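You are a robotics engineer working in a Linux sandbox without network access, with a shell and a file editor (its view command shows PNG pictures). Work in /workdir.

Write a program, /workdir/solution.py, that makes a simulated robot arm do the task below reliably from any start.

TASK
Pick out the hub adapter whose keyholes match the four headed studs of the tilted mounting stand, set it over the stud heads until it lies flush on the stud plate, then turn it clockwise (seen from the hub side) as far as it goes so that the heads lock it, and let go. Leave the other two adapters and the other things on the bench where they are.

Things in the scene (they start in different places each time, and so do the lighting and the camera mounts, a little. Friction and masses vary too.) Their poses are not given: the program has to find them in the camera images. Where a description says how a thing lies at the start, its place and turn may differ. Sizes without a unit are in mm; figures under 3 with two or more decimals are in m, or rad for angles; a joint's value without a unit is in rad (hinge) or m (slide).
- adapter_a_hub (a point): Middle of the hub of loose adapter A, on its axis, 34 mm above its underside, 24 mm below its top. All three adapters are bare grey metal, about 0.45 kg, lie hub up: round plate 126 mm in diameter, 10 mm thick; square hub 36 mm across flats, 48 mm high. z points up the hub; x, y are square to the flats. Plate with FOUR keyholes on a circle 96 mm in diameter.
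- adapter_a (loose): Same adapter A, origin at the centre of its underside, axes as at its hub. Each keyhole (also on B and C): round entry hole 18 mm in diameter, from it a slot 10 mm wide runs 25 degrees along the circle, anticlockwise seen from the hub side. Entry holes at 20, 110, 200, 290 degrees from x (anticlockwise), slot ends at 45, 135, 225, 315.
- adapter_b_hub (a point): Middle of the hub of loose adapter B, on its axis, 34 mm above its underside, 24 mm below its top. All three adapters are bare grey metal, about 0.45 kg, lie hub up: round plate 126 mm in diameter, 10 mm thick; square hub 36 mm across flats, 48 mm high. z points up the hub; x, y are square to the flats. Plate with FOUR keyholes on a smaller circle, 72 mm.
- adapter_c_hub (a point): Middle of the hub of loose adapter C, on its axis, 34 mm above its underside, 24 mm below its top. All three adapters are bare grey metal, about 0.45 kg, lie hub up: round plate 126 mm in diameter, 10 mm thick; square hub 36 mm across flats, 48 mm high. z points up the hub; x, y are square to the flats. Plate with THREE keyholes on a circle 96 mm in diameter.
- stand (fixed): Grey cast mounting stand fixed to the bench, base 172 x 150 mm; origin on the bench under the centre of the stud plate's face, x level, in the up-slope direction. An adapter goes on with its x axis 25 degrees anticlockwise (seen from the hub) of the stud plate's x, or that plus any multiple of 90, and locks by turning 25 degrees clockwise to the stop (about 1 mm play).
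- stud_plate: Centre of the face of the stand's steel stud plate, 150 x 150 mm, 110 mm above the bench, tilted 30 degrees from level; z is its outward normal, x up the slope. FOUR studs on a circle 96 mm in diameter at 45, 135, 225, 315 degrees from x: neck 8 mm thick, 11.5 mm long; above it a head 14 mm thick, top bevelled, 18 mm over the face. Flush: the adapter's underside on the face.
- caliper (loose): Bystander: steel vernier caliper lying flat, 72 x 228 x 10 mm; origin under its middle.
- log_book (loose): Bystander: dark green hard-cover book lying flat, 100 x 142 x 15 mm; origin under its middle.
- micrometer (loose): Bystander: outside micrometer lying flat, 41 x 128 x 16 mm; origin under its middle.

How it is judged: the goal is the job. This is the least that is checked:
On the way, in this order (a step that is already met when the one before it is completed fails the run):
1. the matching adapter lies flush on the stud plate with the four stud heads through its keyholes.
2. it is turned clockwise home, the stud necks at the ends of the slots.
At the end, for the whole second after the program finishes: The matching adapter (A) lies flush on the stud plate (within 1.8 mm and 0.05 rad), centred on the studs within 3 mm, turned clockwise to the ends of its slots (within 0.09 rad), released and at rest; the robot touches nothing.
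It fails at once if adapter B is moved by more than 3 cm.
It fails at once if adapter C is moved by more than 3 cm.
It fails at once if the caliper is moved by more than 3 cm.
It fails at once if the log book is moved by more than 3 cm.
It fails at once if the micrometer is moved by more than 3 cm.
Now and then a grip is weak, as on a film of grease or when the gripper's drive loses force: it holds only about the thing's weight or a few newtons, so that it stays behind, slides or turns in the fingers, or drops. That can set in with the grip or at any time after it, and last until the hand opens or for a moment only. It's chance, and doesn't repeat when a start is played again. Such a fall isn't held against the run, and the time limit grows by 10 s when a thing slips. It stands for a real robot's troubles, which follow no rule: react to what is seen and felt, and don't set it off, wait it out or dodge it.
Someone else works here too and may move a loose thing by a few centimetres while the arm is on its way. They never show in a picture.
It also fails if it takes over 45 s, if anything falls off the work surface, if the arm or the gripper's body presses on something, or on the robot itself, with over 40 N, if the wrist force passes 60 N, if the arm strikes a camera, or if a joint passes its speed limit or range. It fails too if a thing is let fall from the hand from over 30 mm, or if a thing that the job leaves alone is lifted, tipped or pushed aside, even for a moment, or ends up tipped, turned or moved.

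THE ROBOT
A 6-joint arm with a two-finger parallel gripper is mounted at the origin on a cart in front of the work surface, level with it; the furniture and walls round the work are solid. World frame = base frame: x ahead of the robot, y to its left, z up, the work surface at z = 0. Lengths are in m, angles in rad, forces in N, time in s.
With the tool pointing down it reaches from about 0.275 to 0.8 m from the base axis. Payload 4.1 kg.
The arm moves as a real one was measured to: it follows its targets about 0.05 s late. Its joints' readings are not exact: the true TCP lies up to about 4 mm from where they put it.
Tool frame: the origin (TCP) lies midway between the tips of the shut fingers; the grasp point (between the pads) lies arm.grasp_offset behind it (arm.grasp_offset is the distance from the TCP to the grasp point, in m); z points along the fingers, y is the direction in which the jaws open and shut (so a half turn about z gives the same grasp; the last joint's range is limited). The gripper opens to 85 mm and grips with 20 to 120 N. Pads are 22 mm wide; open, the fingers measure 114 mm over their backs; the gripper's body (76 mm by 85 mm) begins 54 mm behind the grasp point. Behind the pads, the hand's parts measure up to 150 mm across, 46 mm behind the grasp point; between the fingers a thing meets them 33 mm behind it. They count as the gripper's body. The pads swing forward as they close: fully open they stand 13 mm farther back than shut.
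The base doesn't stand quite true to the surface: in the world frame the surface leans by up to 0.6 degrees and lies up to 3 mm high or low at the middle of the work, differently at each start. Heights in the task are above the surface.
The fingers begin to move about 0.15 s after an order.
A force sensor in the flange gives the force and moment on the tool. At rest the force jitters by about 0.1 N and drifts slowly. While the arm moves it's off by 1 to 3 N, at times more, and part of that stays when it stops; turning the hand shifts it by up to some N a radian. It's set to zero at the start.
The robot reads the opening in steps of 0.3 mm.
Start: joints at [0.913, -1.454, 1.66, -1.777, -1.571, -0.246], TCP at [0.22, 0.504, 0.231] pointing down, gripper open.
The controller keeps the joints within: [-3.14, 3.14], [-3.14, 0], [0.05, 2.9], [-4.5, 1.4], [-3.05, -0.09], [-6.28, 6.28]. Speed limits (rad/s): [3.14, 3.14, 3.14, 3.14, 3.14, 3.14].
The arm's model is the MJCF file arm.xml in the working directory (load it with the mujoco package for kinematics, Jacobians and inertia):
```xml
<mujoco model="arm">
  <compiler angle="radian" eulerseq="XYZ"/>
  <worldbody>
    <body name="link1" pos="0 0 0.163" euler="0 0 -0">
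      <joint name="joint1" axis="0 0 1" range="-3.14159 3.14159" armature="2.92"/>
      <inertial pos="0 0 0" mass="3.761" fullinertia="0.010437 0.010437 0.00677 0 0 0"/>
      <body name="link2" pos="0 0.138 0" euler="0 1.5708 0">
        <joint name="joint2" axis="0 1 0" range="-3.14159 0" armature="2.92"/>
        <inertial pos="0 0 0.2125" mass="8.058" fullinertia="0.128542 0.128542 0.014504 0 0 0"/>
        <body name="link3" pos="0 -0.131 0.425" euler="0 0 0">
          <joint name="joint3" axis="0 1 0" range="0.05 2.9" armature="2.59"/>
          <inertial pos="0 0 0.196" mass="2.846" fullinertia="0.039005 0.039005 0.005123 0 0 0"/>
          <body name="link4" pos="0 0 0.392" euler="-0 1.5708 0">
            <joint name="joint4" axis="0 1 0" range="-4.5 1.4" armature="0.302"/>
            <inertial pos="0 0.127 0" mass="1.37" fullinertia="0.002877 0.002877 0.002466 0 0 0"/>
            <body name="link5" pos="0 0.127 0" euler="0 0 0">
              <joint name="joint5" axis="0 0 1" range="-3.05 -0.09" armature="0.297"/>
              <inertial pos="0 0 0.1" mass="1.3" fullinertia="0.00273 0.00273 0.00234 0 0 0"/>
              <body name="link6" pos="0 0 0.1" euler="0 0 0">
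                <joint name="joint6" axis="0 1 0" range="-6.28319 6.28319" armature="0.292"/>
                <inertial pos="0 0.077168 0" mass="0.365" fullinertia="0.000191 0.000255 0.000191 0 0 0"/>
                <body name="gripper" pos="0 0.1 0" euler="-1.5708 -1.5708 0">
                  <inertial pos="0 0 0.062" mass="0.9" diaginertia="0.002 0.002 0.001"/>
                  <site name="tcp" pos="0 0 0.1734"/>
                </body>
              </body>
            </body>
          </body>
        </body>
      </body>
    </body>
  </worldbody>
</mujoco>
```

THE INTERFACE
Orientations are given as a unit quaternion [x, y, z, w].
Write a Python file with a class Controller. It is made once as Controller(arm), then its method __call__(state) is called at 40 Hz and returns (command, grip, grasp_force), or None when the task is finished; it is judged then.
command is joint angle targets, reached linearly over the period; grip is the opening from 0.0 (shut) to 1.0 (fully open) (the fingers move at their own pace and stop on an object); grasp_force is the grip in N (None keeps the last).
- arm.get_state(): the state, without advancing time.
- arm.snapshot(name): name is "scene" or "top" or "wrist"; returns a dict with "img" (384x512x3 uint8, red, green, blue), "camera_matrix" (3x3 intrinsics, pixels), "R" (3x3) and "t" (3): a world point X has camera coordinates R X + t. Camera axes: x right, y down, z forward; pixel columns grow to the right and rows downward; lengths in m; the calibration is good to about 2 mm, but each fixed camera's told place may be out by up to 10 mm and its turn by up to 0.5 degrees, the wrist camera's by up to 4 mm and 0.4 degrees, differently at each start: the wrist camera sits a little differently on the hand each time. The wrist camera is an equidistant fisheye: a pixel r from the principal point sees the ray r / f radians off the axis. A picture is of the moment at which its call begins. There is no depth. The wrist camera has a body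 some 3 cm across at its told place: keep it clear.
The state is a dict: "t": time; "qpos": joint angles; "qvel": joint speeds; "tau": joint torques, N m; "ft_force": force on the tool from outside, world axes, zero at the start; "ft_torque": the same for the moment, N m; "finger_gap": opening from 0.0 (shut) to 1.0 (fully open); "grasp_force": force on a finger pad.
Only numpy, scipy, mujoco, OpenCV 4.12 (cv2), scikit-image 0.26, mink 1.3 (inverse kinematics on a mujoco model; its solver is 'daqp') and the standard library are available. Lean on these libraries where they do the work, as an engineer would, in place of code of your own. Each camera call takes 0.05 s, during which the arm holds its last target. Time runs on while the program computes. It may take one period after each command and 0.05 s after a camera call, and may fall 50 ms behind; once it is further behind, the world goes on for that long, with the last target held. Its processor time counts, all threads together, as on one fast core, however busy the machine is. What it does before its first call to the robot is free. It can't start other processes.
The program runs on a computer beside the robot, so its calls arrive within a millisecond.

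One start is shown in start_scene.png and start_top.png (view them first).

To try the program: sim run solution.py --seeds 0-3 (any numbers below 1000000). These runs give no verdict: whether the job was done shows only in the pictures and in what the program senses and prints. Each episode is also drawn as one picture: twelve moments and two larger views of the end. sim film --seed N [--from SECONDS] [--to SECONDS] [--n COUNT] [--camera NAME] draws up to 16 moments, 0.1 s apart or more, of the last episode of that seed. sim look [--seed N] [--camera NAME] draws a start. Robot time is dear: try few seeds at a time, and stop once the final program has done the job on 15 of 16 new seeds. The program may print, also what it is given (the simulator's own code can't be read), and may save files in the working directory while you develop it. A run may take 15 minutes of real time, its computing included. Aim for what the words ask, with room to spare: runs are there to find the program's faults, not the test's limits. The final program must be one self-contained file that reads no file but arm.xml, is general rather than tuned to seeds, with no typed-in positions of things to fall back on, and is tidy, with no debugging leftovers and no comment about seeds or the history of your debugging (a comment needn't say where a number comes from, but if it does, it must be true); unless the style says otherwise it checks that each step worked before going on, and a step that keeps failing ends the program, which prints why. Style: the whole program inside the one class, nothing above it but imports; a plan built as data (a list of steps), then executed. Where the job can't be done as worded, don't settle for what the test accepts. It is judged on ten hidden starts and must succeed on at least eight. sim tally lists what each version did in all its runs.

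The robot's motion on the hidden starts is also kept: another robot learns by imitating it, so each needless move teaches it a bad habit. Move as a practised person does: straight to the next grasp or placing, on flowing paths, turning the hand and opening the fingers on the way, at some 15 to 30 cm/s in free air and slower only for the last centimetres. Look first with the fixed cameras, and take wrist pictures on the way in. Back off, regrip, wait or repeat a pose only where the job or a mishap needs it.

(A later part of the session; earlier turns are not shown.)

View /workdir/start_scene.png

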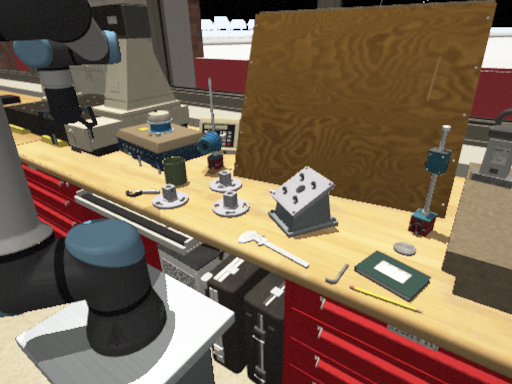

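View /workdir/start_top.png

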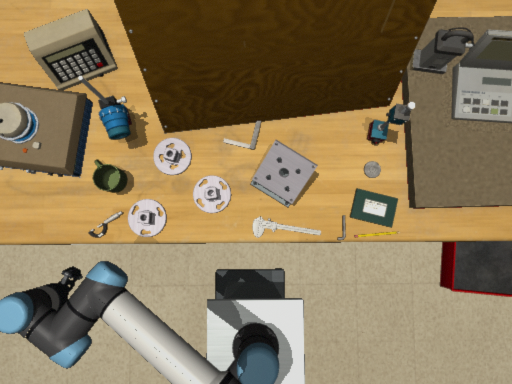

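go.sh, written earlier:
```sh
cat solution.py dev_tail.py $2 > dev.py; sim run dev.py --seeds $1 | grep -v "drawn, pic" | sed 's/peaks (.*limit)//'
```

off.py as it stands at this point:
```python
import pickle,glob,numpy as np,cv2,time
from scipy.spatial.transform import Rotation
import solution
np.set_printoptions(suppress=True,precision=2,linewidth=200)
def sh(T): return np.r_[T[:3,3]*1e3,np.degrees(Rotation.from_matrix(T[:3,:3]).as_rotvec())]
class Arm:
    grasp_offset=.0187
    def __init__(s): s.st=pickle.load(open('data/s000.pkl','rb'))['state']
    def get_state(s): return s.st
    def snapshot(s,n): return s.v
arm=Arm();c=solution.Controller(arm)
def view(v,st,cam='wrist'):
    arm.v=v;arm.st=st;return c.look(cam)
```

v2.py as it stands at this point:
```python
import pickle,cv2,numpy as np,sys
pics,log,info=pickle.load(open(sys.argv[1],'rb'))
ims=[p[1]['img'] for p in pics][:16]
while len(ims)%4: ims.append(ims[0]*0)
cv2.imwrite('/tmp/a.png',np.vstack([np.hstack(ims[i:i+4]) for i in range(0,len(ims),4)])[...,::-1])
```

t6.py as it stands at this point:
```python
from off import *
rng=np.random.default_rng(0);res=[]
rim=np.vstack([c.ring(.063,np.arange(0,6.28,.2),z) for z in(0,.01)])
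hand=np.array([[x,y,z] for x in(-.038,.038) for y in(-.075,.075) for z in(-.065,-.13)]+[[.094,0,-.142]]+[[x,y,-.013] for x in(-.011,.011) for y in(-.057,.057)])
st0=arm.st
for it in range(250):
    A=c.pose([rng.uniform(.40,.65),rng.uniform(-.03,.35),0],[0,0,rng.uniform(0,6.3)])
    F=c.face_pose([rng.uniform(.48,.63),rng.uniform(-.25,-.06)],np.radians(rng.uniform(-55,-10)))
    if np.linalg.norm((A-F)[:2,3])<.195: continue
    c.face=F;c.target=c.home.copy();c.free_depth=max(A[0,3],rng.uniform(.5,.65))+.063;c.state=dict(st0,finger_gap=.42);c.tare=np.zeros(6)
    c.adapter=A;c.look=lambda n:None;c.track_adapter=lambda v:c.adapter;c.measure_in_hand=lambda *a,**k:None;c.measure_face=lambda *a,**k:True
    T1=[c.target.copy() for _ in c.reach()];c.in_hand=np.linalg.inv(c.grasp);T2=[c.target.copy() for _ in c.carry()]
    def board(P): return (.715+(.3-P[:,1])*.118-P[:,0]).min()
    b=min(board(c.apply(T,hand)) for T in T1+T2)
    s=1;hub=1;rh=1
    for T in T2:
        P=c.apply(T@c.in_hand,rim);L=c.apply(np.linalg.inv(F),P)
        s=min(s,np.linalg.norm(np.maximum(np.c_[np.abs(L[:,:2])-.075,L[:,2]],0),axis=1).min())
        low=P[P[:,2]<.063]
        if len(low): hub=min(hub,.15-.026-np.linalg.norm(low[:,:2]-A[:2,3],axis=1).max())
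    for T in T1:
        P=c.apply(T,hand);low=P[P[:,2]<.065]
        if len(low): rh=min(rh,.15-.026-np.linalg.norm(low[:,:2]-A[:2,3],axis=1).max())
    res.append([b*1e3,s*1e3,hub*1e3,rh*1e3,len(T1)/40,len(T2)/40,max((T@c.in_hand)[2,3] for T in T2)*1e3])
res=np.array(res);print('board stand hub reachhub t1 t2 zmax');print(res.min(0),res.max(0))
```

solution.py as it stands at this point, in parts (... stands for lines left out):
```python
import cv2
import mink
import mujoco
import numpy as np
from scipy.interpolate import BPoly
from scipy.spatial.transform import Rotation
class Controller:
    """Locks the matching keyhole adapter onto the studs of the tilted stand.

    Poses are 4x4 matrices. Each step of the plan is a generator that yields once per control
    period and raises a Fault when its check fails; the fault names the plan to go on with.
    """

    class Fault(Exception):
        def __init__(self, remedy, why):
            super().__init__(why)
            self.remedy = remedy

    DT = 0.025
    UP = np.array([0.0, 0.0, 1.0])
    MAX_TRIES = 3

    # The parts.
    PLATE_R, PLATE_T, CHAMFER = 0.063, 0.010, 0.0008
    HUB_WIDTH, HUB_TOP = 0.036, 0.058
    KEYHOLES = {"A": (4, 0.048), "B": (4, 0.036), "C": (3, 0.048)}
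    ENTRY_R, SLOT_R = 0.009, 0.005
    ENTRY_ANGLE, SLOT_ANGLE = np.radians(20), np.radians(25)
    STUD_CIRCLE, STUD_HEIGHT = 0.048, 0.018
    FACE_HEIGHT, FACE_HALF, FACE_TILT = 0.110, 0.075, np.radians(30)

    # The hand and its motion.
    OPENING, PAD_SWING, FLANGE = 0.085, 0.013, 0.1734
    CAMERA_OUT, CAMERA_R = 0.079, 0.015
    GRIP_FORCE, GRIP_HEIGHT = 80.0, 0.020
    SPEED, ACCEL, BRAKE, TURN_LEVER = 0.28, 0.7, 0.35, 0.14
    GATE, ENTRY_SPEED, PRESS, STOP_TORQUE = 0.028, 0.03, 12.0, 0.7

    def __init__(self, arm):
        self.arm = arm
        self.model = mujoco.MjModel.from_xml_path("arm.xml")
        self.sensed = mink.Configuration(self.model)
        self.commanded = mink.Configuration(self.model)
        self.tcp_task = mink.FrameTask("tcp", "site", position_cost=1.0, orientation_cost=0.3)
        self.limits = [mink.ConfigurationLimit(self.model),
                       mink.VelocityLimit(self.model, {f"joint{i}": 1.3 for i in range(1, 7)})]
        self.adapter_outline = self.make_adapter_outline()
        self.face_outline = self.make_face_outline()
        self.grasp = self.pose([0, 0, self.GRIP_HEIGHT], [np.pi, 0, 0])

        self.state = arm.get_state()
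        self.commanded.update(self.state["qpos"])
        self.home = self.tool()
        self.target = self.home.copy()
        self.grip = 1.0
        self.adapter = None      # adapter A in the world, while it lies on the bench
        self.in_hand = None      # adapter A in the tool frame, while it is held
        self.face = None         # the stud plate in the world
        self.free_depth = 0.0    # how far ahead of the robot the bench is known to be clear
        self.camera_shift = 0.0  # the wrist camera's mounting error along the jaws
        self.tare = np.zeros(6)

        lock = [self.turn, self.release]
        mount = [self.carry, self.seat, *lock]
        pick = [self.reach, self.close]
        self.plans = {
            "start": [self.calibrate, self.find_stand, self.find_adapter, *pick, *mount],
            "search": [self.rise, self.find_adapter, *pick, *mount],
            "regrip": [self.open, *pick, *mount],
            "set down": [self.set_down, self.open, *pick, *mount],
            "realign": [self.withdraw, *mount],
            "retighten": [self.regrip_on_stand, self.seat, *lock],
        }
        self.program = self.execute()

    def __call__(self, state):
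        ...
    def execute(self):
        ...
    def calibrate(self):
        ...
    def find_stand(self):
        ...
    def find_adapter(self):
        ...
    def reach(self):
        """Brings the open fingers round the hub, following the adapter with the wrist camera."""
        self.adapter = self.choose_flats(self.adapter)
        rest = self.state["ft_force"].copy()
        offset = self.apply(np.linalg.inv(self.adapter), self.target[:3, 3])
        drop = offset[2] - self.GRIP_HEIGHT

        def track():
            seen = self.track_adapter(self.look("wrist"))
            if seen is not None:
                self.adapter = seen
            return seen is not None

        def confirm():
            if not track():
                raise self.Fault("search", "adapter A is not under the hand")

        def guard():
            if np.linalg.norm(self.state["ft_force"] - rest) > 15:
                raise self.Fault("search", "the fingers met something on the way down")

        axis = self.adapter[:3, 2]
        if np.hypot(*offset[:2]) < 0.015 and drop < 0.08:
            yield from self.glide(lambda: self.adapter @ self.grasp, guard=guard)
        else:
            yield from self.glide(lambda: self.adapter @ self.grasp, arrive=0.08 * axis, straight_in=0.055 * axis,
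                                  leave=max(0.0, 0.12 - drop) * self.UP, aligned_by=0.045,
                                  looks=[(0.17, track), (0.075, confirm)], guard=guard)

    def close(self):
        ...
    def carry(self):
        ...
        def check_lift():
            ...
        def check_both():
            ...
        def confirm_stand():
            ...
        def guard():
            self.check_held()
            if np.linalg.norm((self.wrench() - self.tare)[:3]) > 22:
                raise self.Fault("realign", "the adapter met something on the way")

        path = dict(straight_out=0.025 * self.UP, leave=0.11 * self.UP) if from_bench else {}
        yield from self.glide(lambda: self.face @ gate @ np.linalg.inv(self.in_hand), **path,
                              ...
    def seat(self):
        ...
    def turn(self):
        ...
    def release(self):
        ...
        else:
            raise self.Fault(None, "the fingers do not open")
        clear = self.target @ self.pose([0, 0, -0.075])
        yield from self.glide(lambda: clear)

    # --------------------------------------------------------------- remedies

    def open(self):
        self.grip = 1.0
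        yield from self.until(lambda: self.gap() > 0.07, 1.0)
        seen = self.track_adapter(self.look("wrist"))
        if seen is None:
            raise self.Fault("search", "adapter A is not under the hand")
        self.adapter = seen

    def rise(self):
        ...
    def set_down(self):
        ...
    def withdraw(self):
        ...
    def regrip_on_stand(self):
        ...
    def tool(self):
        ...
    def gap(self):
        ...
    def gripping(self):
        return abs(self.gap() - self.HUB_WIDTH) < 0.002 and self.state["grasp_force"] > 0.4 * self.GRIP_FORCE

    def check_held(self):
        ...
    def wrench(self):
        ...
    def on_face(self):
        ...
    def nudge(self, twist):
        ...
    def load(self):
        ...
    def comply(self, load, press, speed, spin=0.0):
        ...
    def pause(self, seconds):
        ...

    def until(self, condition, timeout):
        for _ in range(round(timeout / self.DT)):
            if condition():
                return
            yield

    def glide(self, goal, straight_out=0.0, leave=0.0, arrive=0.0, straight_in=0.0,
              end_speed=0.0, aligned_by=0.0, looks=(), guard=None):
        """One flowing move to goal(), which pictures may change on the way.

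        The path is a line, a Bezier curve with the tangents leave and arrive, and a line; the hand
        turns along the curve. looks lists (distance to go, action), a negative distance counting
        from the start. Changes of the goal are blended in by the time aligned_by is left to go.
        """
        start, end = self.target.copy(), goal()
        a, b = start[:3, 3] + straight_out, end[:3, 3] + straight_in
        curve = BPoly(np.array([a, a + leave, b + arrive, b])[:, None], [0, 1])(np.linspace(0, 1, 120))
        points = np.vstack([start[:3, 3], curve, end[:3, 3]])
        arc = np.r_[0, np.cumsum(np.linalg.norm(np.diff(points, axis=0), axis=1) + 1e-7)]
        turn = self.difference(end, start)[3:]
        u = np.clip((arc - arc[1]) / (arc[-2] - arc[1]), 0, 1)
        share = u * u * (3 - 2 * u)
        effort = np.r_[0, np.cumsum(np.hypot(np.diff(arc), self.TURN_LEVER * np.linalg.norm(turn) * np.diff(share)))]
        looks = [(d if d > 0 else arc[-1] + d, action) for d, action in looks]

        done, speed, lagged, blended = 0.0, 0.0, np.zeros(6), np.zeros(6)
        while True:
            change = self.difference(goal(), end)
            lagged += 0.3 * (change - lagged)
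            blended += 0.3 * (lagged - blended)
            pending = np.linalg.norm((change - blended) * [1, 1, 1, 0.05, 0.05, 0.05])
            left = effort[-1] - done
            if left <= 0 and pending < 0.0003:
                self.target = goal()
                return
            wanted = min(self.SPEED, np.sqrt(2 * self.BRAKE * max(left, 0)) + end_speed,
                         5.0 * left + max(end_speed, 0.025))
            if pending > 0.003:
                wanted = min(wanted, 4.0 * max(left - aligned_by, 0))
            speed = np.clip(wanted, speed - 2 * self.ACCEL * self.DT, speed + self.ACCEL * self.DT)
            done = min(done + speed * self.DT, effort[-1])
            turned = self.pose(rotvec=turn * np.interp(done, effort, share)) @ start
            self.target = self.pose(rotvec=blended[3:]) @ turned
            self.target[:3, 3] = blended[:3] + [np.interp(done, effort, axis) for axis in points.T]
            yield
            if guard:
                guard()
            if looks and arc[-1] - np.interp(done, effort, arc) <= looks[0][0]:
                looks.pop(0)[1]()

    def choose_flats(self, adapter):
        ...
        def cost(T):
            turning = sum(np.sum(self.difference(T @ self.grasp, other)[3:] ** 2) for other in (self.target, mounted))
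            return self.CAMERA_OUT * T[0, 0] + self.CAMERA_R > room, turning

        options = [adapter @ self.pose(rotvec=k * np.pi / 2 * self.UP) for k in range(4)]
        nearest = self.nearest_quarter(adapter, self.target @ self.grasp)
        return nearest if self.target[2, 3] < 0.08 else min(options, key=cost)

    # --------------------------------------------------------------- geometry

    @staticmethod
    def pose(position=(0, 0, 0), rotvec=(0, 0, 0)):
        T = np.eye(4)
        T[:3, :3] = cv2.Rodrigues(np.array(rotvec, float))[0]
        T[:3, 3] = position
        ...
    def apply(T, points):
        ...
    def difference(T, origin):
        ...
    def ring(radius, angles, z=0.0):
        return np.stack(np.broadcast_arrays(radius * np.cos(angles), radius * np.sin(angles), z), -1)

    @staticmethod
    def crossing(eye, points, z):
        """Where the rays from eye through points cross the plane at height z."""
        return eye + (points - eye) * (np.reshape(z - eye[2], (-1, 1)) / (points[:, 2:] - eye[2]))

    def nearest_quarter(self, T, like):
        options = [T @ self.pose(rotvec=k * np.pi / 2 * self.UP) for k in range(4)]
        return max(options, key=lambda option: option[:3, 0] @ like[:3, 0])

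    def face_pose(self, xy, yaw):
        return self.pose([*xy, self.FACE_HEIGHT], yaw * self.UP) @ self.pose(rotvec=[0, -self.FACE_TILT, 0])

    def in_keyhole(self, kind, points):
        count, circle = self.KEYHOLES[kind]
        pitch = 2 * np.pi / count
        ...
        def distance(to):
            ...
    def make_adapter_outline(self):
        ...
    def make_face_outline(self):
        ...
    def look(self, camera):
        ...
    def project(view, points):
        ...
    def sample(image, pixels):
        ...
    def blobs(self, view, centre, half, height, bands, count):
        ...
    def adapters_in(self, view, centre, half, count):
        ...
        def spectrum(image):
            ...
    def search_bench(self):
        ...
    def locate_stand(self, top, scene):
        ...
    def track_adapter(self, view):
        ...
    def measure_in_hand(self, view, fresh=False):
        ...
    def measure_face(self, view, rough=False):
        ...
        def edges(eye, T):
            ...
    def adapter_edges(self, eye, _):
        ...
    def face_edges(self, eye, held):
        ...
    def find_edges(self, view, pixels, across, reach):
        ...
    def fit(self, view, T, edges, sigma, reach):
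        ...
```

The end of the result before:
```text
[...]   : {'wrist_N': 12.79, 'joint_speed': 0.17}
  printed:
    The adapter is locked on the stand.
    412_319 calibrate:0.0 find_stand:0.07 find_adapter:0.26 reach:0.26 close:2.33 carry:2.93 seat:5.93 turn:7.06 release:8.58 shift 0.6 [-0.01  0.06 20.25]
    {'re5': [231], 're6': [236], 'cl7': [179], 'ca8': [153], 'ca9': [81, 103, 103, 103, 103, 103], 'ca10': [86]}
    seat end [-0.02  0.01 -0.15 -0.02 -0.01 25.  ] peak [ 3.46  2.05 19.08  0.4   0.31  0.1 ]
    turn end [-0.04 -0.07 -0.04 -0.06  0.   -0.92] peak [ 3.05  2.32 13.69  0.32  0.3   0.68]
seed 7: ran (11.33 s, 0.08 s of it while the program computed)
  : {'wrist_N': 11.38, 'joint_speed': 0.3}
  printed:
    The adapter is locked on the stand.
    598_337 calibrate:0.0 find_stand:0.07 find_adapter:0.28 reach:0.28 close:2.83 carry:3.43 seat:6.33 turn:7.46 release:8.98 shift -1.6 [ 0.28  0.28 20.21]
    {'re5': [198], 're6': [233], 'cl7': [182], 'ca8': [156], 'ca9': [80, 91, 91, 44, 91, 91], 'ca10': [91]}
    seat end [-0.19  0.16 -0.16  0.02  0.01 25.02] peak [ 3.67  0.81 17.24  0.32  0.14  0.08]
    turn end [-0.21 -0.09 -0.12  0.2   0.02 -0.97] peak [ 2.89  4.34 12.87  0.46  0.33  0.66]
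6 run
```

```bash
cd /workdir; python - <<'E'
from off import *
pics,log=pickle.load(open('data/r475_310.pkl','rb'))
for l in log:
    if 3.2<l[1]['t']<3.9: print(l[0],round(l[1]['t'],2),(l[3][:3,3]*1e3).round(1),l[1]['ft_force'].round(1),round(l[1]['finger_gap']*85,1),round(l[1]['grasp_force']),None if l[5] is None else sh(l[5])[:3])
d=pickle.load(open('data/s000.pkl','rb'));ims=[]
for n in('top','scene'):
    im=d[n]['img'].copy()
    for lean,col in((0,(255,0,0)),(.33,(0,255,0))):
        for y in(.3,-.46):
            for z in np.arange(0,.6,.05):
                X=np.array([.715+(.3-y)*.118+lean*z,y+lean*z*.118,z]);cv2.circle(im,tuple(c.project(dict(d[n],fisheye=False),X).astype(int).tolist()),2,col,-1)
    ims.append(im)
cv2.imwrite('/tmp/a.png',np.hstack(ims)[...,::-1])
E
sed -i 's/^    res.append(\[b/    if s<.018 or b<0: print("s",round(s*1e3),"b",round(b*1e3),sh(np.linalg.inv(F)@A)[:3],sh(A),F[:2,3])\n&/' t6.py; python t6.py; sim tally | tail -3
```

View /tmp/a.png

```text
close 3.22 [485.1 297.5  21.4] [-0.6 -1.3  3. ] 35.0 82 None
close 3.24 [485.1 297.5  21.4] [-1.  -1.1  3.4] 35.0 83 None
carry 3.27 [485.1 297.4  21.4] [-1.  -1.   3.6] 35.0 83 [-1.07 -0.53 19.52]
carry 3.29 [485.1 297.4  21.4] [ 0.  -0.3  1.5] 35.0 83 [-1.07 -0.53 19.52]
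carry 3.32 [485.  297.4  21.5] [-0.5 -0.7 -4. ] 35.0 82 [-1.07 -0.53 19.52]
carry 3.34 [484.7 297.3  21.8] [-0.7 -1.5 -6.1] 35.0 82 [-1.07 -0.53 19.52]
carry 3.37 [484.4 297.2  22.5] [-1.2 -0.8 -6.5] 35.0 82 [-1.07 -0.53 19.52]
carry 3.39 [484.3 297.1  23.8] [-0.9 -1.  -6.4] 35.0 82 [-1.07 -0.53 19.52]
carry 3.42 [484.3 297.1  25.5] [-1.2 -1.  -4.6] 35.6 34 [-1.07 -0.53 19.52]
carry 3.44 [484.4 297.1  27.9] [-1.4 -0.7 -2.4] 35.6 19 [-1.07 -0.53 19.52]
carry 3.47 [484.4 297.2  30.7] [-1.8 -1.7 -2.9] 35.6 15 [-1.07 -0.53 19.52]
set_down 3.49 [484.5 297.2  34. ] [-1.7 -1.7 -2.2] 35.6 14 [-1.22  0.14 31.18]
set_down 3.57 [485.3 297.5  41. ] [-1.3 -1.1  1.2] 35.6 11 [-1.22  0.14 31.18]
set_down 3.59 [485.3 297.5  41. ] [-0.9 -1.4  2.2] 35.6 11 [-1.22  0.14 31.18]
set_down 3.62 [485.3 297.5  40.4] [-1.2 -0.5  1.7] 35.6 11 [-1.22  0.14 31.18]
set_down 3.64 [485.2 297.5  39.6] [-1.1 -0.   1.6] 35.6 11 [-1.22  0.14 31.18]
set_down 3.67 [485.1 297.5  38.7] [-1.1  0.   1.4] 35.6 12 [-1.22  0.14 31.18]
set_down 3.69 [485.  297.5  37.9] [-1.   0.4  1.4] 35.6 12 [-1.22  0.14 31.18]
set_down 3.72 [485.  297.5  37. ] [-1.4  0.   1.3] 35.6 12 [-1.22  0.14 31.18]
set_down 3.74 [485.  297.5  36.2] [-1.1  0.2  1.3] 35.6 13 [-1.22  0.14 31.18]
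set_down 3.77 [485.  297.5  35.5] [-1.6  0.7  1.6] 35.6 13 [-1.22  0.14 31.18]
set_down 3.79 [485.  297.5  34.7] [-1.2  0.5  1.7] 35.6 14 [-1.22  0.14 31.18]
open 3.82 [485.  297.5  33.9] [-1.4  0.6  2. ] 35.6 14 [-1.22  0.14 31.18]
open 3.84 [485.  297.5  33.2] [-1.2  0.9  1.5] 35.6 14 [-1.22  0.14 31.18]
open 3.87 [484.9 297.5  32.7] [-1.   0.2  1.3] 35.6 14 [-1.22  0.14 31.18]
open 3.89 [484.9 297.5  32.5] [-1.   0.5  1.5] 35.6 15 [-1.22  0.14 31.18]
s 28 b -4 [-285.19  313.88   37.64] [ 645.21  230.51    0.     -0.     -0.   -125.21] [ 0.58 -0.18]
s 28 b -11 [-233.78  301.69    7.96] [648.51 266.85   0.     0.     0.   175.26] [ 0.54 -0.08]
s 28 b -17 [-295.83  348.55   43.78] [648.01 321.02   0.     0.     0.    54.87] [ 0.57 -0.12]
s 0 b 10 [  27.84  233.85 -143.09] [647.69  70.58   0.     0.     0.   -60.15] [ 0.51 -0.14]
s 17 b 42 [-57.56 209.55 -93.79] [ 615.57   72.85    0.     -0.     -0.   -116.94] [ 0.57 -0.13]
s 28 b -9 [-282.5   390.93   36.08] [649.1  218.57   0.     0.     0.   166.69] [ 0.56 -0.24]
board stand hub reachhub t1 t2 zmax
[-17.27   0.    42.13  65.95   1.85   1.62 169.24] [240.83  28.    56.08  65.95   3.4    3.08 169.47]
version 4, dev.py: 2 runs, on seeds 0-1; peak wrist force 14 N, highest fall 0 mm, largest shift of a thing to be left alone 1 mm
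version 5, dev.py: 6 runs, on seeds 2-7; peak wrist force 13 N, highest fall 0 mm, largest shift of a thing to be left alone 0 mm
The program as it stands hasn't run.
```

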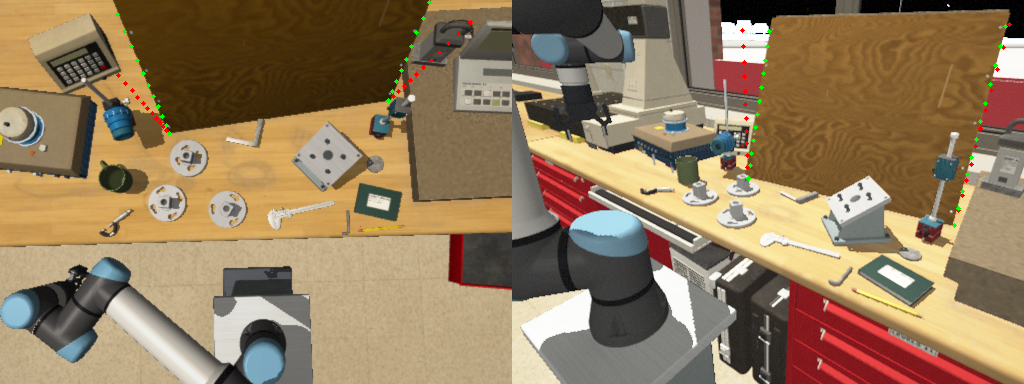

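```bash
cd /workdir; python - <<'E'
s=open('solution.py').read()
def rep(a,b):
    global s
    assert s.count(a)==1,a
    s=s.replace(a,b)
def between(a,b,new):
    global s
    i=s.index(a);j=s.index(b,i);s=s[:i]+new+s[j:]
rep('''        def __init__(self, remedy, why):
            super().__init__(why)
            self.remedy = remedy
''','''        def __init__(self, remedy, why, urgent=False):
            super().__init__(why)
            self.remedy, self.urgent = remedy, urgent
''')
rep('met something on the way down")','met something on the way down", urgent=True)')
rep('''            if np.linalg.norm((self.wrench() - self.tare)[:3]) > 22:
                raise self.Fault("realign", "the adapter met something on the way")
''','''            if np.linalg.norm((self.wrench() - self.tare)[:3]) > 22:
                raise self.Fault("realign", "the adapter met something on the way", urgent=True)
            if not self.gripping():
                raise self.Fault("slipped", "the grip gives way")
''')
rep('> 0.4 * self.GRIP_FORCE','> 0.75 * self.GRIP_FORCE')
rep('''            "realign":''','''            "slipped": [self.review_grip, *mount],
            "realign":''')
rep('''    def open(self):
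        self.grip = 1.0
''','''    def review_grip(self):
        """After a felt slip: carries on only if the grip is firm and the adapter well clear of the bench."""
        self.check_held()
        if not self.gripping() or (self.target @ self.in_hand)[2, 3] < 0.06:
            raise self.Fault("set down", "the grip needs renewing")
        if np.linalg.norm((self.target @ self.in_hand - self.face)[:3, 3]) < 0.12:
            yield from self.withdraw()

    def open(self):
        self.grip, self.in_hand = 1.0, None
''')
rep('''        self.grip = 1.0
        yield from self.until(lambda: self.gap() > 0.05, 1.0)
        clear = self.target @ self.pose([0, 0, -np.clip(0.13 - self.target[2, 3], 0.03, 0.1)])
        yield from self.glide(lambda: clear)
''','''        self.grip, self.in_hand = 1.0, None
        rise = max(0.10 - self.target[2, 3], 0.06 - self.clearance(self.target[:3, 3]))
        if rise > 0:
            clear = self.target @ self.pose([0, 0, -rise])
            yield from self.glide(lambda: clear)
        yield from self.until(lambda: self.gap() > 0.07, 1.0)
''')
rep('''        self.grasp = self.pose(''','''        self.hand_points = np.array([[x * i, y * j, z] for i in (-1, 1) for j in (-1, 0, 1) for x, y, z in
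                                     ((0.011, 0.057, -0.013), (0.02, 0.075, -0.065), (0.038, 0.043, -0.073))]
                                    + [[self.CAMERA_OUT + self.CAMERA_R, 0, self.CAMERA_R - self.CAMERA_BACK]])
        self.grasp = self.pose(''')
rep("CAMERA_OUT, CAMERA_R = 0.079, 0.015","CAMERA_OUT, CAMERA_BACK, CAMERA_R = 0.079, 0.142, 0.015")
between("    def glide(","    # --------------------------------------------------------------- geometry",'''    def clearance(self, points):
        """Least distance from the points to the stand's block or its studs."""
        local = self.apply(np.linalg.inv(self.face), points.reshape(-1, 3))
        level_x = local[:, 0] * np.cos(self.FACE_TILT) - local[:, 2] * np.sin(self.FACE_TILT)
        block = np.c_[np.abs(np.c_[level_x, local[:, 1]]) - self.FACE_HALF, local[:, 2]]
        studs = np.c_[np.hypot(local[:, 0], local[:, 1]) - self.STUD_CIRCLE - self.ENTRY_R,
                      local[:, 2] - self.STUD_HEIGHT]
        return min(np.linalg.norm(np.maximum(gaps, 0), axis=1).min() for gaps in (block, studs))

    def make_path(self, start, end, straight_out=0.0, leave=0.0, arrive=0.0, straight_in=0.0):
        """Points and turns along a line, a Bezier curve with the tangents leave and arrive, and a line.

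        The hand turns along the curve, which is raised as far as is needed to pass the stand.
        """
        body = self.hand_points
        if self.in_hand is not None:
            body = np.vstack([body, self.apply(self.in_hand, self.adapter_outline[0][:120:5])])
        a, b = start[:3, 3] + straight_out, end[:3, 3] + straight_in
        for lift in np.arange(0, 0.2, 0.02):
            controls = np.array([a, a + leave + lift * self.UP, b + arrive + lift * self.UP, b])
            points = np.vstack([start[:3, 3], BPoly(controls[:, None], [0, 1])(np.linspace(0, 1, 100)), end[:3, 3]])
            arc = np.r_[0, np.cumsum(np.linalg.norm(np.diff(points, axis=0), axis=1) + 1e-7)]
            u = np.clip((arc - arc[1]) / (arc[-2] - arc[1]), 0, 1)
            turns = np.outer(u * u * (3 - 2 * u), self.difference(end, start)[3:])
            swept = body @ (Rotation.from_rotvec(turns).as_matrix() @ start[:3, :3]).transpose(0, 2, 1) + points[:, None]
            if self.clearance(swept[1:-1]) >= min(0.025, 0.8 * self.clearance(swept[[1, -2]])):
                break
        return points, turns, arc

    def glide(self, goal, end_speed=0.0, aligned_by=0.0, looks=(), guard=None, **shape):
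        """One flowing move to goal(), which pictures may change on the way.

        looks lists (distance to go, action), a negative distance counting from the start. Changes
        of the goal are blended in by the time aligned_by is left to go. A fault that is not urgent
        brakes the hand along its path before it is passed on.
        """
        start, end = self.target.copy(), goal()
        points, turns, arc = self.make_path(start, end, **shape)
        turning = self.TURN_LEVER * np.linalg.norm(np.diff(turns, axis=0), axis=1)
        effort = np.r_[0, np.cumsum(np.hypot(np.diff(arc), turning))]
        looks = [(d if d > 0 else arc[-1] + d, action) for d, action in looks]

        done, speed, lagged, blended, fault = 0.0, 0.0, np.zeros(6), np.zeros(6), None
        while True:
            change = self.difference(goal(), end)
            lagged += 0.3 * (change - lagged)
            blended += 0.3 * (lagged - blended)
            pending = np.linalg.norm((change - blended) * [1, 1, 1, 0.05, 0.05, 0.05])
            left = effort[-1] - done
            if fault and (fault.urgent or speed == 0):
                raise fault
            if not fault and left <= 0 and pending < 0.0003:
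                self.target = goal()
                return
            wanted = min(self.SPEED, np.sqrt(2 * self.BRAKE * left) + end_speed, 5.0 * left + max(end_speed, 0.025))
            if pending > 0.003:
                wanted = min(wanted, 4.0 * max(left - aligned_by, 0))
            speed = np.clip(0.0 if fault else wanted, speed - 2.5 * self.ACCEL * self.DT, speed + self.ACCEL * self.DT)
            done = min(done + speed * self.DT, effort[-1])
            here = np.array([np.interp(done, effort, column) for column in np.c_[points, turns, arc].T])
            self.target = self.pose(rotvec=blended[3:]) @ self.pose(rotvec=here[3:6]) @ start
            self.target[:3, 3] = here[:3] + blended[:3]
            yield
            try:
                if guard and not fault:
                    guard()
                if looks and not fault and arc[-1] - here[6] <= looks[0][0]:
                    looks.pop(0)[1]()
            except self.Fault as raised:
                fault = raised

    def choose_flats(self, adapter):
        """The quarter turn of A's frame that keeps the hand off the stand and the back wall with least turning."""
        mounted = self.face @ self.pose(rotvec=self.SLOT_ANGLE * self.UP) @ self.grasp
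        room = max(self.PLATE_R + 0.008, self.free_depth - adapter[0, 3] - 0.03)

        def cost(T):
            hand = T @ self.grasp
            return (max(0.01 - self.clearance(self.apply(hand, self.hand_points)), 0),
                    self.CAMERA_OUT * T[0, 0] + self.CAMERA_R > room,
                    sum(np.sum(self.difference(hand, other)[3:] ** 2) for other in (self.target, mounted)))

        return min(self.quarter_turns(adapter), key=cost)

''')
between("    def nearest_quarter","    def face_pose",'''    def quarter_turns(self, T):
        return [T @ self.pose(rotvec=k * np.pi / 2 * self.UP) for k in range(4)]

    def nearest_quarter(self, T, like):
        return max(self.quarter_turns(T), key=lambda option: option[:3, 0] @ like[:3, 0])

''')
between("        self.adapter = self.choose_flats(self.adapter)","        def track():",'''        rest = self.state["ft_force"].copy()
        offset = self.apply(np.linalg.inv(self.adapter), self.target[:3, 3])
        drop = offset[2] - self.GRIP_HEIGHT

''')
between("        if np.hypot(*offset[:2]) < 0.015","    def close",'''        if np.hypot(*offset[:2]) < 0.015 and drop < 0.06:
            self.adapter = self.nearest_quarter(self.adapter, self.target)
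            path = {}
        else:
            self.adapter = self.choose_flats(self.adapter)
            path = dict(straight_out=max(0.0, 0.06 - drop) * self.UP, leave=np.clip(0.1 - drop, 0, 0.03) * self.UP,
                        arrive=np.clip(np.hypot(*offset[:2]) / 2, 0.01, 0.08) * axis, straight_in=0.055 * axis,
                        aligned_by=0.045, looks=[(0.17, track)] * int(drop > 0.15) + [(0.075, confirm)])
        yield from self.glide(lambda: self.adapter @ self.grasp, guard=guard, **path)

''')
open('solution.py','w').write(s)
t=open('t6.py').read()
t=t.replace("rng.uniform(-.03,.35)","rng.uniform(-.4,.35)").replace("<.195","<.17").replace("c.adapter=A;","c.adapter=A;c.in_hand=None;c.gripping=lambda:True;").replace("s<.018 or b<0","s<.018").replace("range(250)","range(400)")
t=t.replace("    res.append([b*1e3","    hs=min(c.clearance(c.apply(T,c.hand_points)) for T in T1+T2)\n    res.append([hs*1e3,b*1e3")
open('t6.py','w').write(t)
E
python t6.py
cat > inj.py <<'E'

_D=Controller
class Controller(_D):
    """test only: opens the fingers once during the carry"""
    def inject(s,r):
        import os
        if not hasattr(s,'when'):
            s.when=None;s.fired=None
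        if s.step=='carry' and s.fired is None:
            if s.when is None:
                s.d0=np.linalg.norm((s.adapter-s.face)[:2,3]);s.when=WHEN[int(s.key.split('_')[0])%len(WHEN)]
            if np.linalg.norm((s.tool()@s.in_hand-s.face)[:2,3])<s.when*s.d0: s.fired=s.state['t'];print('inject',s.when,s.fired)
        if s.fired and s.state['t']<s.fired+.2: return r[0],.5,r[2]
        return r
E
(cat inj.py; echo "WHEN=[.98,.85,.7,.55,.4]") > i1.py; bash go.sh 8-13 i1.py
```

```text
s 0 b 166 [  67.28 -107.97 -165.86] [ 542.67 -329.62    0.      0.      0.    141.27] [ 0.49 -0.16]
s 0 b 145 [ 101.73 -122.05 -185.75] [ 567.3  -395.05    0.      0.      0.     66.  ] [ 0.54 -0.18]
s 9 b 43 [-154.49  131.12  -37.82] [614.61  65.68   0.     0.     0.    70.  ] [ 0.58 -0.11]
s 0 b 98 [ 115.43   -6.21 -193.66] [ 614.2  -341.46    0.      0.      0.    138.36] [ 0.5  -0.18]
s 0 b 166 [  56.04 -114.33 -159.37] [ 540.8  -347.21    0.      0.      0.    -56.11] [ 0.54 -0.18]
s 0 b 98 [  86.15 -107.34 -176.76] [ 604.06 -298.33    0.      0.      0.    -47.22] [ 0.56 -0.11]
s 16 b 178 [-164.3   133.2   -32.16] [466.39  95.37   0.     0.     0.   -85.75] [ 0.5  -0.08]
s 3 b 88 [ 106.1  -127.26 -188.28] [ 626.96 -393.95    0.      0.      0.     -5.81] [ 0.5  -0.21]
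s 17 b 218 [  17.46 -166.61 -137.1 ] [ 479.38 -330.37    0.      0.      0.    111.24] [ 0.51 -0.15]
s 0 b 152 [  63.56 -128.32 -163.71] [ 564.49 -399.72    0.      0.      0.     15.13] [ 0.56 -0.21]
s 14 b 136 [-163.13  130.72  -32.83] [527.92  84.     0.     0.     0.     5.23] [ 0.5  -0.09]
board stand hub reachhub t1 t2 zmax
[ 14.83 -19.32   0.    41.73  65.95   1.88   1.55 169.22] [ 43.   271.71  28.    60.06  65.95   4.85   3.   290.98]
seed 8: ran (14.25 s, 0.05 s of it while the program computed)
  : {'wrist_N': 12.19, 'joint_speed': 0.26}; upsets: ['adapter_a was moved 16 mm at 1.4 s']
  printed:
    inject 0.7 4.2
    Step 'carry': the grip gives way; going on with plan 'slipped'
    Step 'review_grip': the grip needs renewing; going on with plan 'set down'
    Step 'set_down': the adapter has slipped out of the fingers; going on with plan 'search'
    The adapter is locked on the stand.
    442_280 calibrate:0.0 find_stand:0.07 find_adapter:0.25 reach:0.25 close:2.55 carry:3.15 review_grip:4.55 set_down:4.55 rise:4.72 find_adapter:5.38 reach:5.38 close:6.72 carry:7.33 seat:9.18 turn:10.22 release:11.9 shift -1.9 [-0.05 -1.89 20.35]
    {'re5': [254], 're6': [239], 'cl7': [179], 'ca8': [156], 're10': [218], 're11': [200], 'cl12': [125, 147], 'ca13': [131], 'ca14': [77, 105, 104, 104, 105, 106], 'ca15': [94]}
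    seat end [-0.18 -0.02  0.61 -0.    0.02 25.  ] peak [ 1.95  0.78 12.09  0.15  0.15  0.03]
    turn end [-0.66  0.86  0.33 -0.39 -0.17 -1.16] peak [ 6.52  4.94 19.67  0.66  0.61  0.66]
seed 9: ran (14.3 s, 0.05 s of it while the program computed)
  : {'wrist_N': 10.18, 'joint_speed': 0.23}; upsets: ['adapter_a was moved 22 mm at 2.1 s']
  printed:
    inject 0.98 4.35
    Step 'carry': the grip gives way; going on with plan 'slipped'
    Step 'review_grip': the grip needs renewing; going on with plan 'set down'
    Step 'set_down': the adapter has slipped out of the fingers; going on with plan 'search'
    The adapter is locked on the stand.
    535_49 calibrate:0.0 find_stand:0.07 find_adapter:0.25 reach:0.25 close:3.25 carry:3.85 review_grip:4.7 set_down:4.7 rise:4.88 find_adapter:5.53 reach:5.58 close:6.67 carry:7.28 seat:9.22 turn:10.4 release:11.95 shift 1.3 [ 0.04 -0.05 19.47]
    {'re5': [185], 're6': [229], 'cl7': [177], 'ca8': [156], 're11': [241], 'cl12': [179], 'ca13': [155], 'ca14': [81, 81, 71, 71, 81, 39], 'ca15': [85]}
    seat end [-0.19 -0.04 -0.05 -0.01  0.03 25.  ] peak [ 1.07  0.87 12.28  0.18  0.18  0.04]
    turn end [-0.29  0.28 -0.   -0.04 -0.11 -0.95] peak [ 4.7   2.38 11.64  0.39  0.47  0.67]
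seed 10: ran (19.57 s, 0.07 s of it while the program computed)
  : {'wrist_N': 11.44, 'joint_speed': 0.18}
  printed:
    Step 'carry': the grip gives way; going on with plan 'slipped'
    Step 'review_grip': the grip needs renewing; going on with plan 'set down'
    inject 0.98 5.575
    Step 'carry': the grip gives way; going on with plan 'slipped'
    Step 'review_grip': the grip needs renewing; going on with plan 'set down'
    Step 'set_down': the adapter has slipped out of the fingers; going on with plan 'search'
    Step 'carry': the grip gives way; going on with plan 'slipped'
    Step 'review_grip': the grip needs renewing; going on with plan 'set down'
    The adapter is locked on the stand.
    430_313 calibrate:0.0 find_stand:0.07 find_adapter:0.28 reach:0.28 close:2.4 carry:3.0 review_grip:3.3 set_down:3.3 open:3.95 reach:4.35 close:4.47 carry:5.08 review_grip:5.92 set_down:5.92 rise:6.1 find_adapter:6.75 reach:6.75 close:7.97 carry:8.57 review_grip:9.45 set_down:9.45 open:10.88 reach:11.28 close:11.4 carry:12.0 seat:14.5 turn:15.57 release:17.23 shift -3.0 [-0.03 -0.14 20.4 ]
    {'re5': [227], 're6': [238], 'cl7': [182], 'op8': [168], 'cl9': [181], 'ca10': [159], 're12': [180], 'cl13': [141], 'ca14': [140], 'op15': [133], 'cl16': [140], 'ca17': [140], 'ca18': [73, 96, 96, 96, 96, 96], 'ca19': [81]}
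    seat end [-0.34  0.02  0.92 -0.    0.06 25.01] peak [ 3.37  0.63 15.94  0.08  0.99  0.04]
    turn end [-0.38  0.48  0.39 -0.3   0.9  -0.71] peak [ 6.69  9.12 11.98  0.71  1.14  0.57]
seed 11: ran (15.02 s, 0.07 s of it while the program computed)
  : {'wrist_N': 10.35, 'joint_speed': 0.58}
  printed:
    inject 0.7 4.525
    Step 'carry': the grip gives way; going on with plan 'slipped'
    Step 'review_grip': the grip needs renewing; going on with plan 'set down'
    Step 'set_down': the adapter has slipped out of the fingers; going on with plan 'search'
    The adapter is locked on the stand.
    547_226 calibrate:0.0 find_stand:0.07 find_adapter:0.28 reach:0.28 close:2.85 carry:3.45 review_grip:4.88 set_down:4.88 rise:5.1 find_adapter:5.75 reach:5.8 close:7.6 carry:8.2 seat:10.12 turn:11.15 release:12.68 shift 0.6 [-0.43  0.05 19.32]
    {'re5': [194], 're6': [199], 'cl7': [181], 'ca8': [160], 're11': [260], 're12': [240], 'cl13': [181], 'ca14': [160], 'ca15': [71, 90, 63, 52, 93, 91], 'ca16': [76]}
    seat end [-0.36  0.01  0.85 -0.    0.04 25.01] peak [ 2.81  0.73 13.38  0.35  0.15  0.07]
    turn end [-0.92  1.52  0.9   0.08  0.02 -0.9 ] peak [ 5.45  5.95 10.68  0.34  0.4   0.56]
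seed 12: ran (14.05 s)
  : {'wrist_N': 10.77, 'joint_speed': 0.26}
  printed:
    inject 0.85 4.375
    Step 'carry': the grip gives way; going on with plan 'slipped'
    Step 'review_grip': the grip needs renewing; going on with plan 'set down'
    Step 'set_down': the adapter has slipped out of the fingers; going on with plan 'search'
    The adapter is locked on the stand.
    481_121 calibrate:0.0 find_stand:0.07 find_adapter:0.2 reach:0.2 close:3.05 carry:3.65 review_grip:4.72 set_down:4.72 rise:4.9 find_adapter:5.55 reach:5.55 close:6.85 carry:7.45 seat:9.12 turn:10.22 release:11.7 shift -0.9 [-0.08  0.27 19.99]
    {'re5': [248], 're6': [240], 'cl7': [182], 'ca8': [156], 're10': [261], 're11': [241], 'cl12': [178], 'ca13': [155], 'ca14': [74, 109, 109, 57, 109, 109], 'ca15': [80]}
    seat end [-0.28  0.09 -0.02  0.01  0.03 25.01] peak [ 2.6   0.86 12.07  0.19  0.28  0.04]
    turn end [-0.18 -0.63  0.09 -0.12 -0.04 -0.74] peak [ 2.02  5.88 11.06  0.65  0.38  0.69]
seed 13: ran (20.1 s)
  : {'wrist_N': 18.12, 'joint_speed': 0.27}; upsets: ['adapter_a was moved 32 mm at 1.4 s']
  printed:
    inject 0.98 3.975
    Step 'carry': the grip gives way; going on with plan 'slipped'
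    Step 'review_grip': the grip needs renewing; going on with plan 'set down'
    Step 'set_down': the adapter has slipped out of the fingers; going on with plan 'search'
    Step 'turn': the turn jams 15 degrees short of the stop; going on with plan 'retighten'
    Step 'turn': the hub turns in the fingers; going on with plan 'retighten'
    Step 'turn': the hub turns in the fingers; going on with plan 'retighten'
    Giving up in step 'turn': the hub turns in the fingers
    535_208 calibrate:0.0 find_stand:0.07 find_adapter:0.2 reach:0.2 close:2.9 carry:3.5 review_grip:4.33 set_down:4.33 rise:4.5 find_adapter:5.15 reach:5.2 close:6.45 carry:7.05 seat:8.9 turn:10.05 regrip_on_stand:12.43 seat:13.32 turn:13.47 regrip_on_stand:15.65 seat:16.55 turn:16.7 regrip_on_stand:17.2 seat:18.1 turn:18.25 shift 1.5 [-0.5  -0.01 21.46]
    {'re5': [215], 're6': [226], 'cl7': [174], 'ca8': [156], 're11': [190], 'cl12': [129, 135], 'ca13': [140], 'ca14': [66, 100, 100, 100, 100, 66], 'ca15': [92]}
    seat end [ 1.51  0.59  1.14  0.22 -0.36 -2.53] peak [ 4.18  2.47 16.69  0.44  0.39  0.25]
    turn end [ 1.62  0.62  1.16  0.23 -0.38 -4.61] peak [12.62  6.41 19.02  0.44  0.64  1.15]
6 run
```

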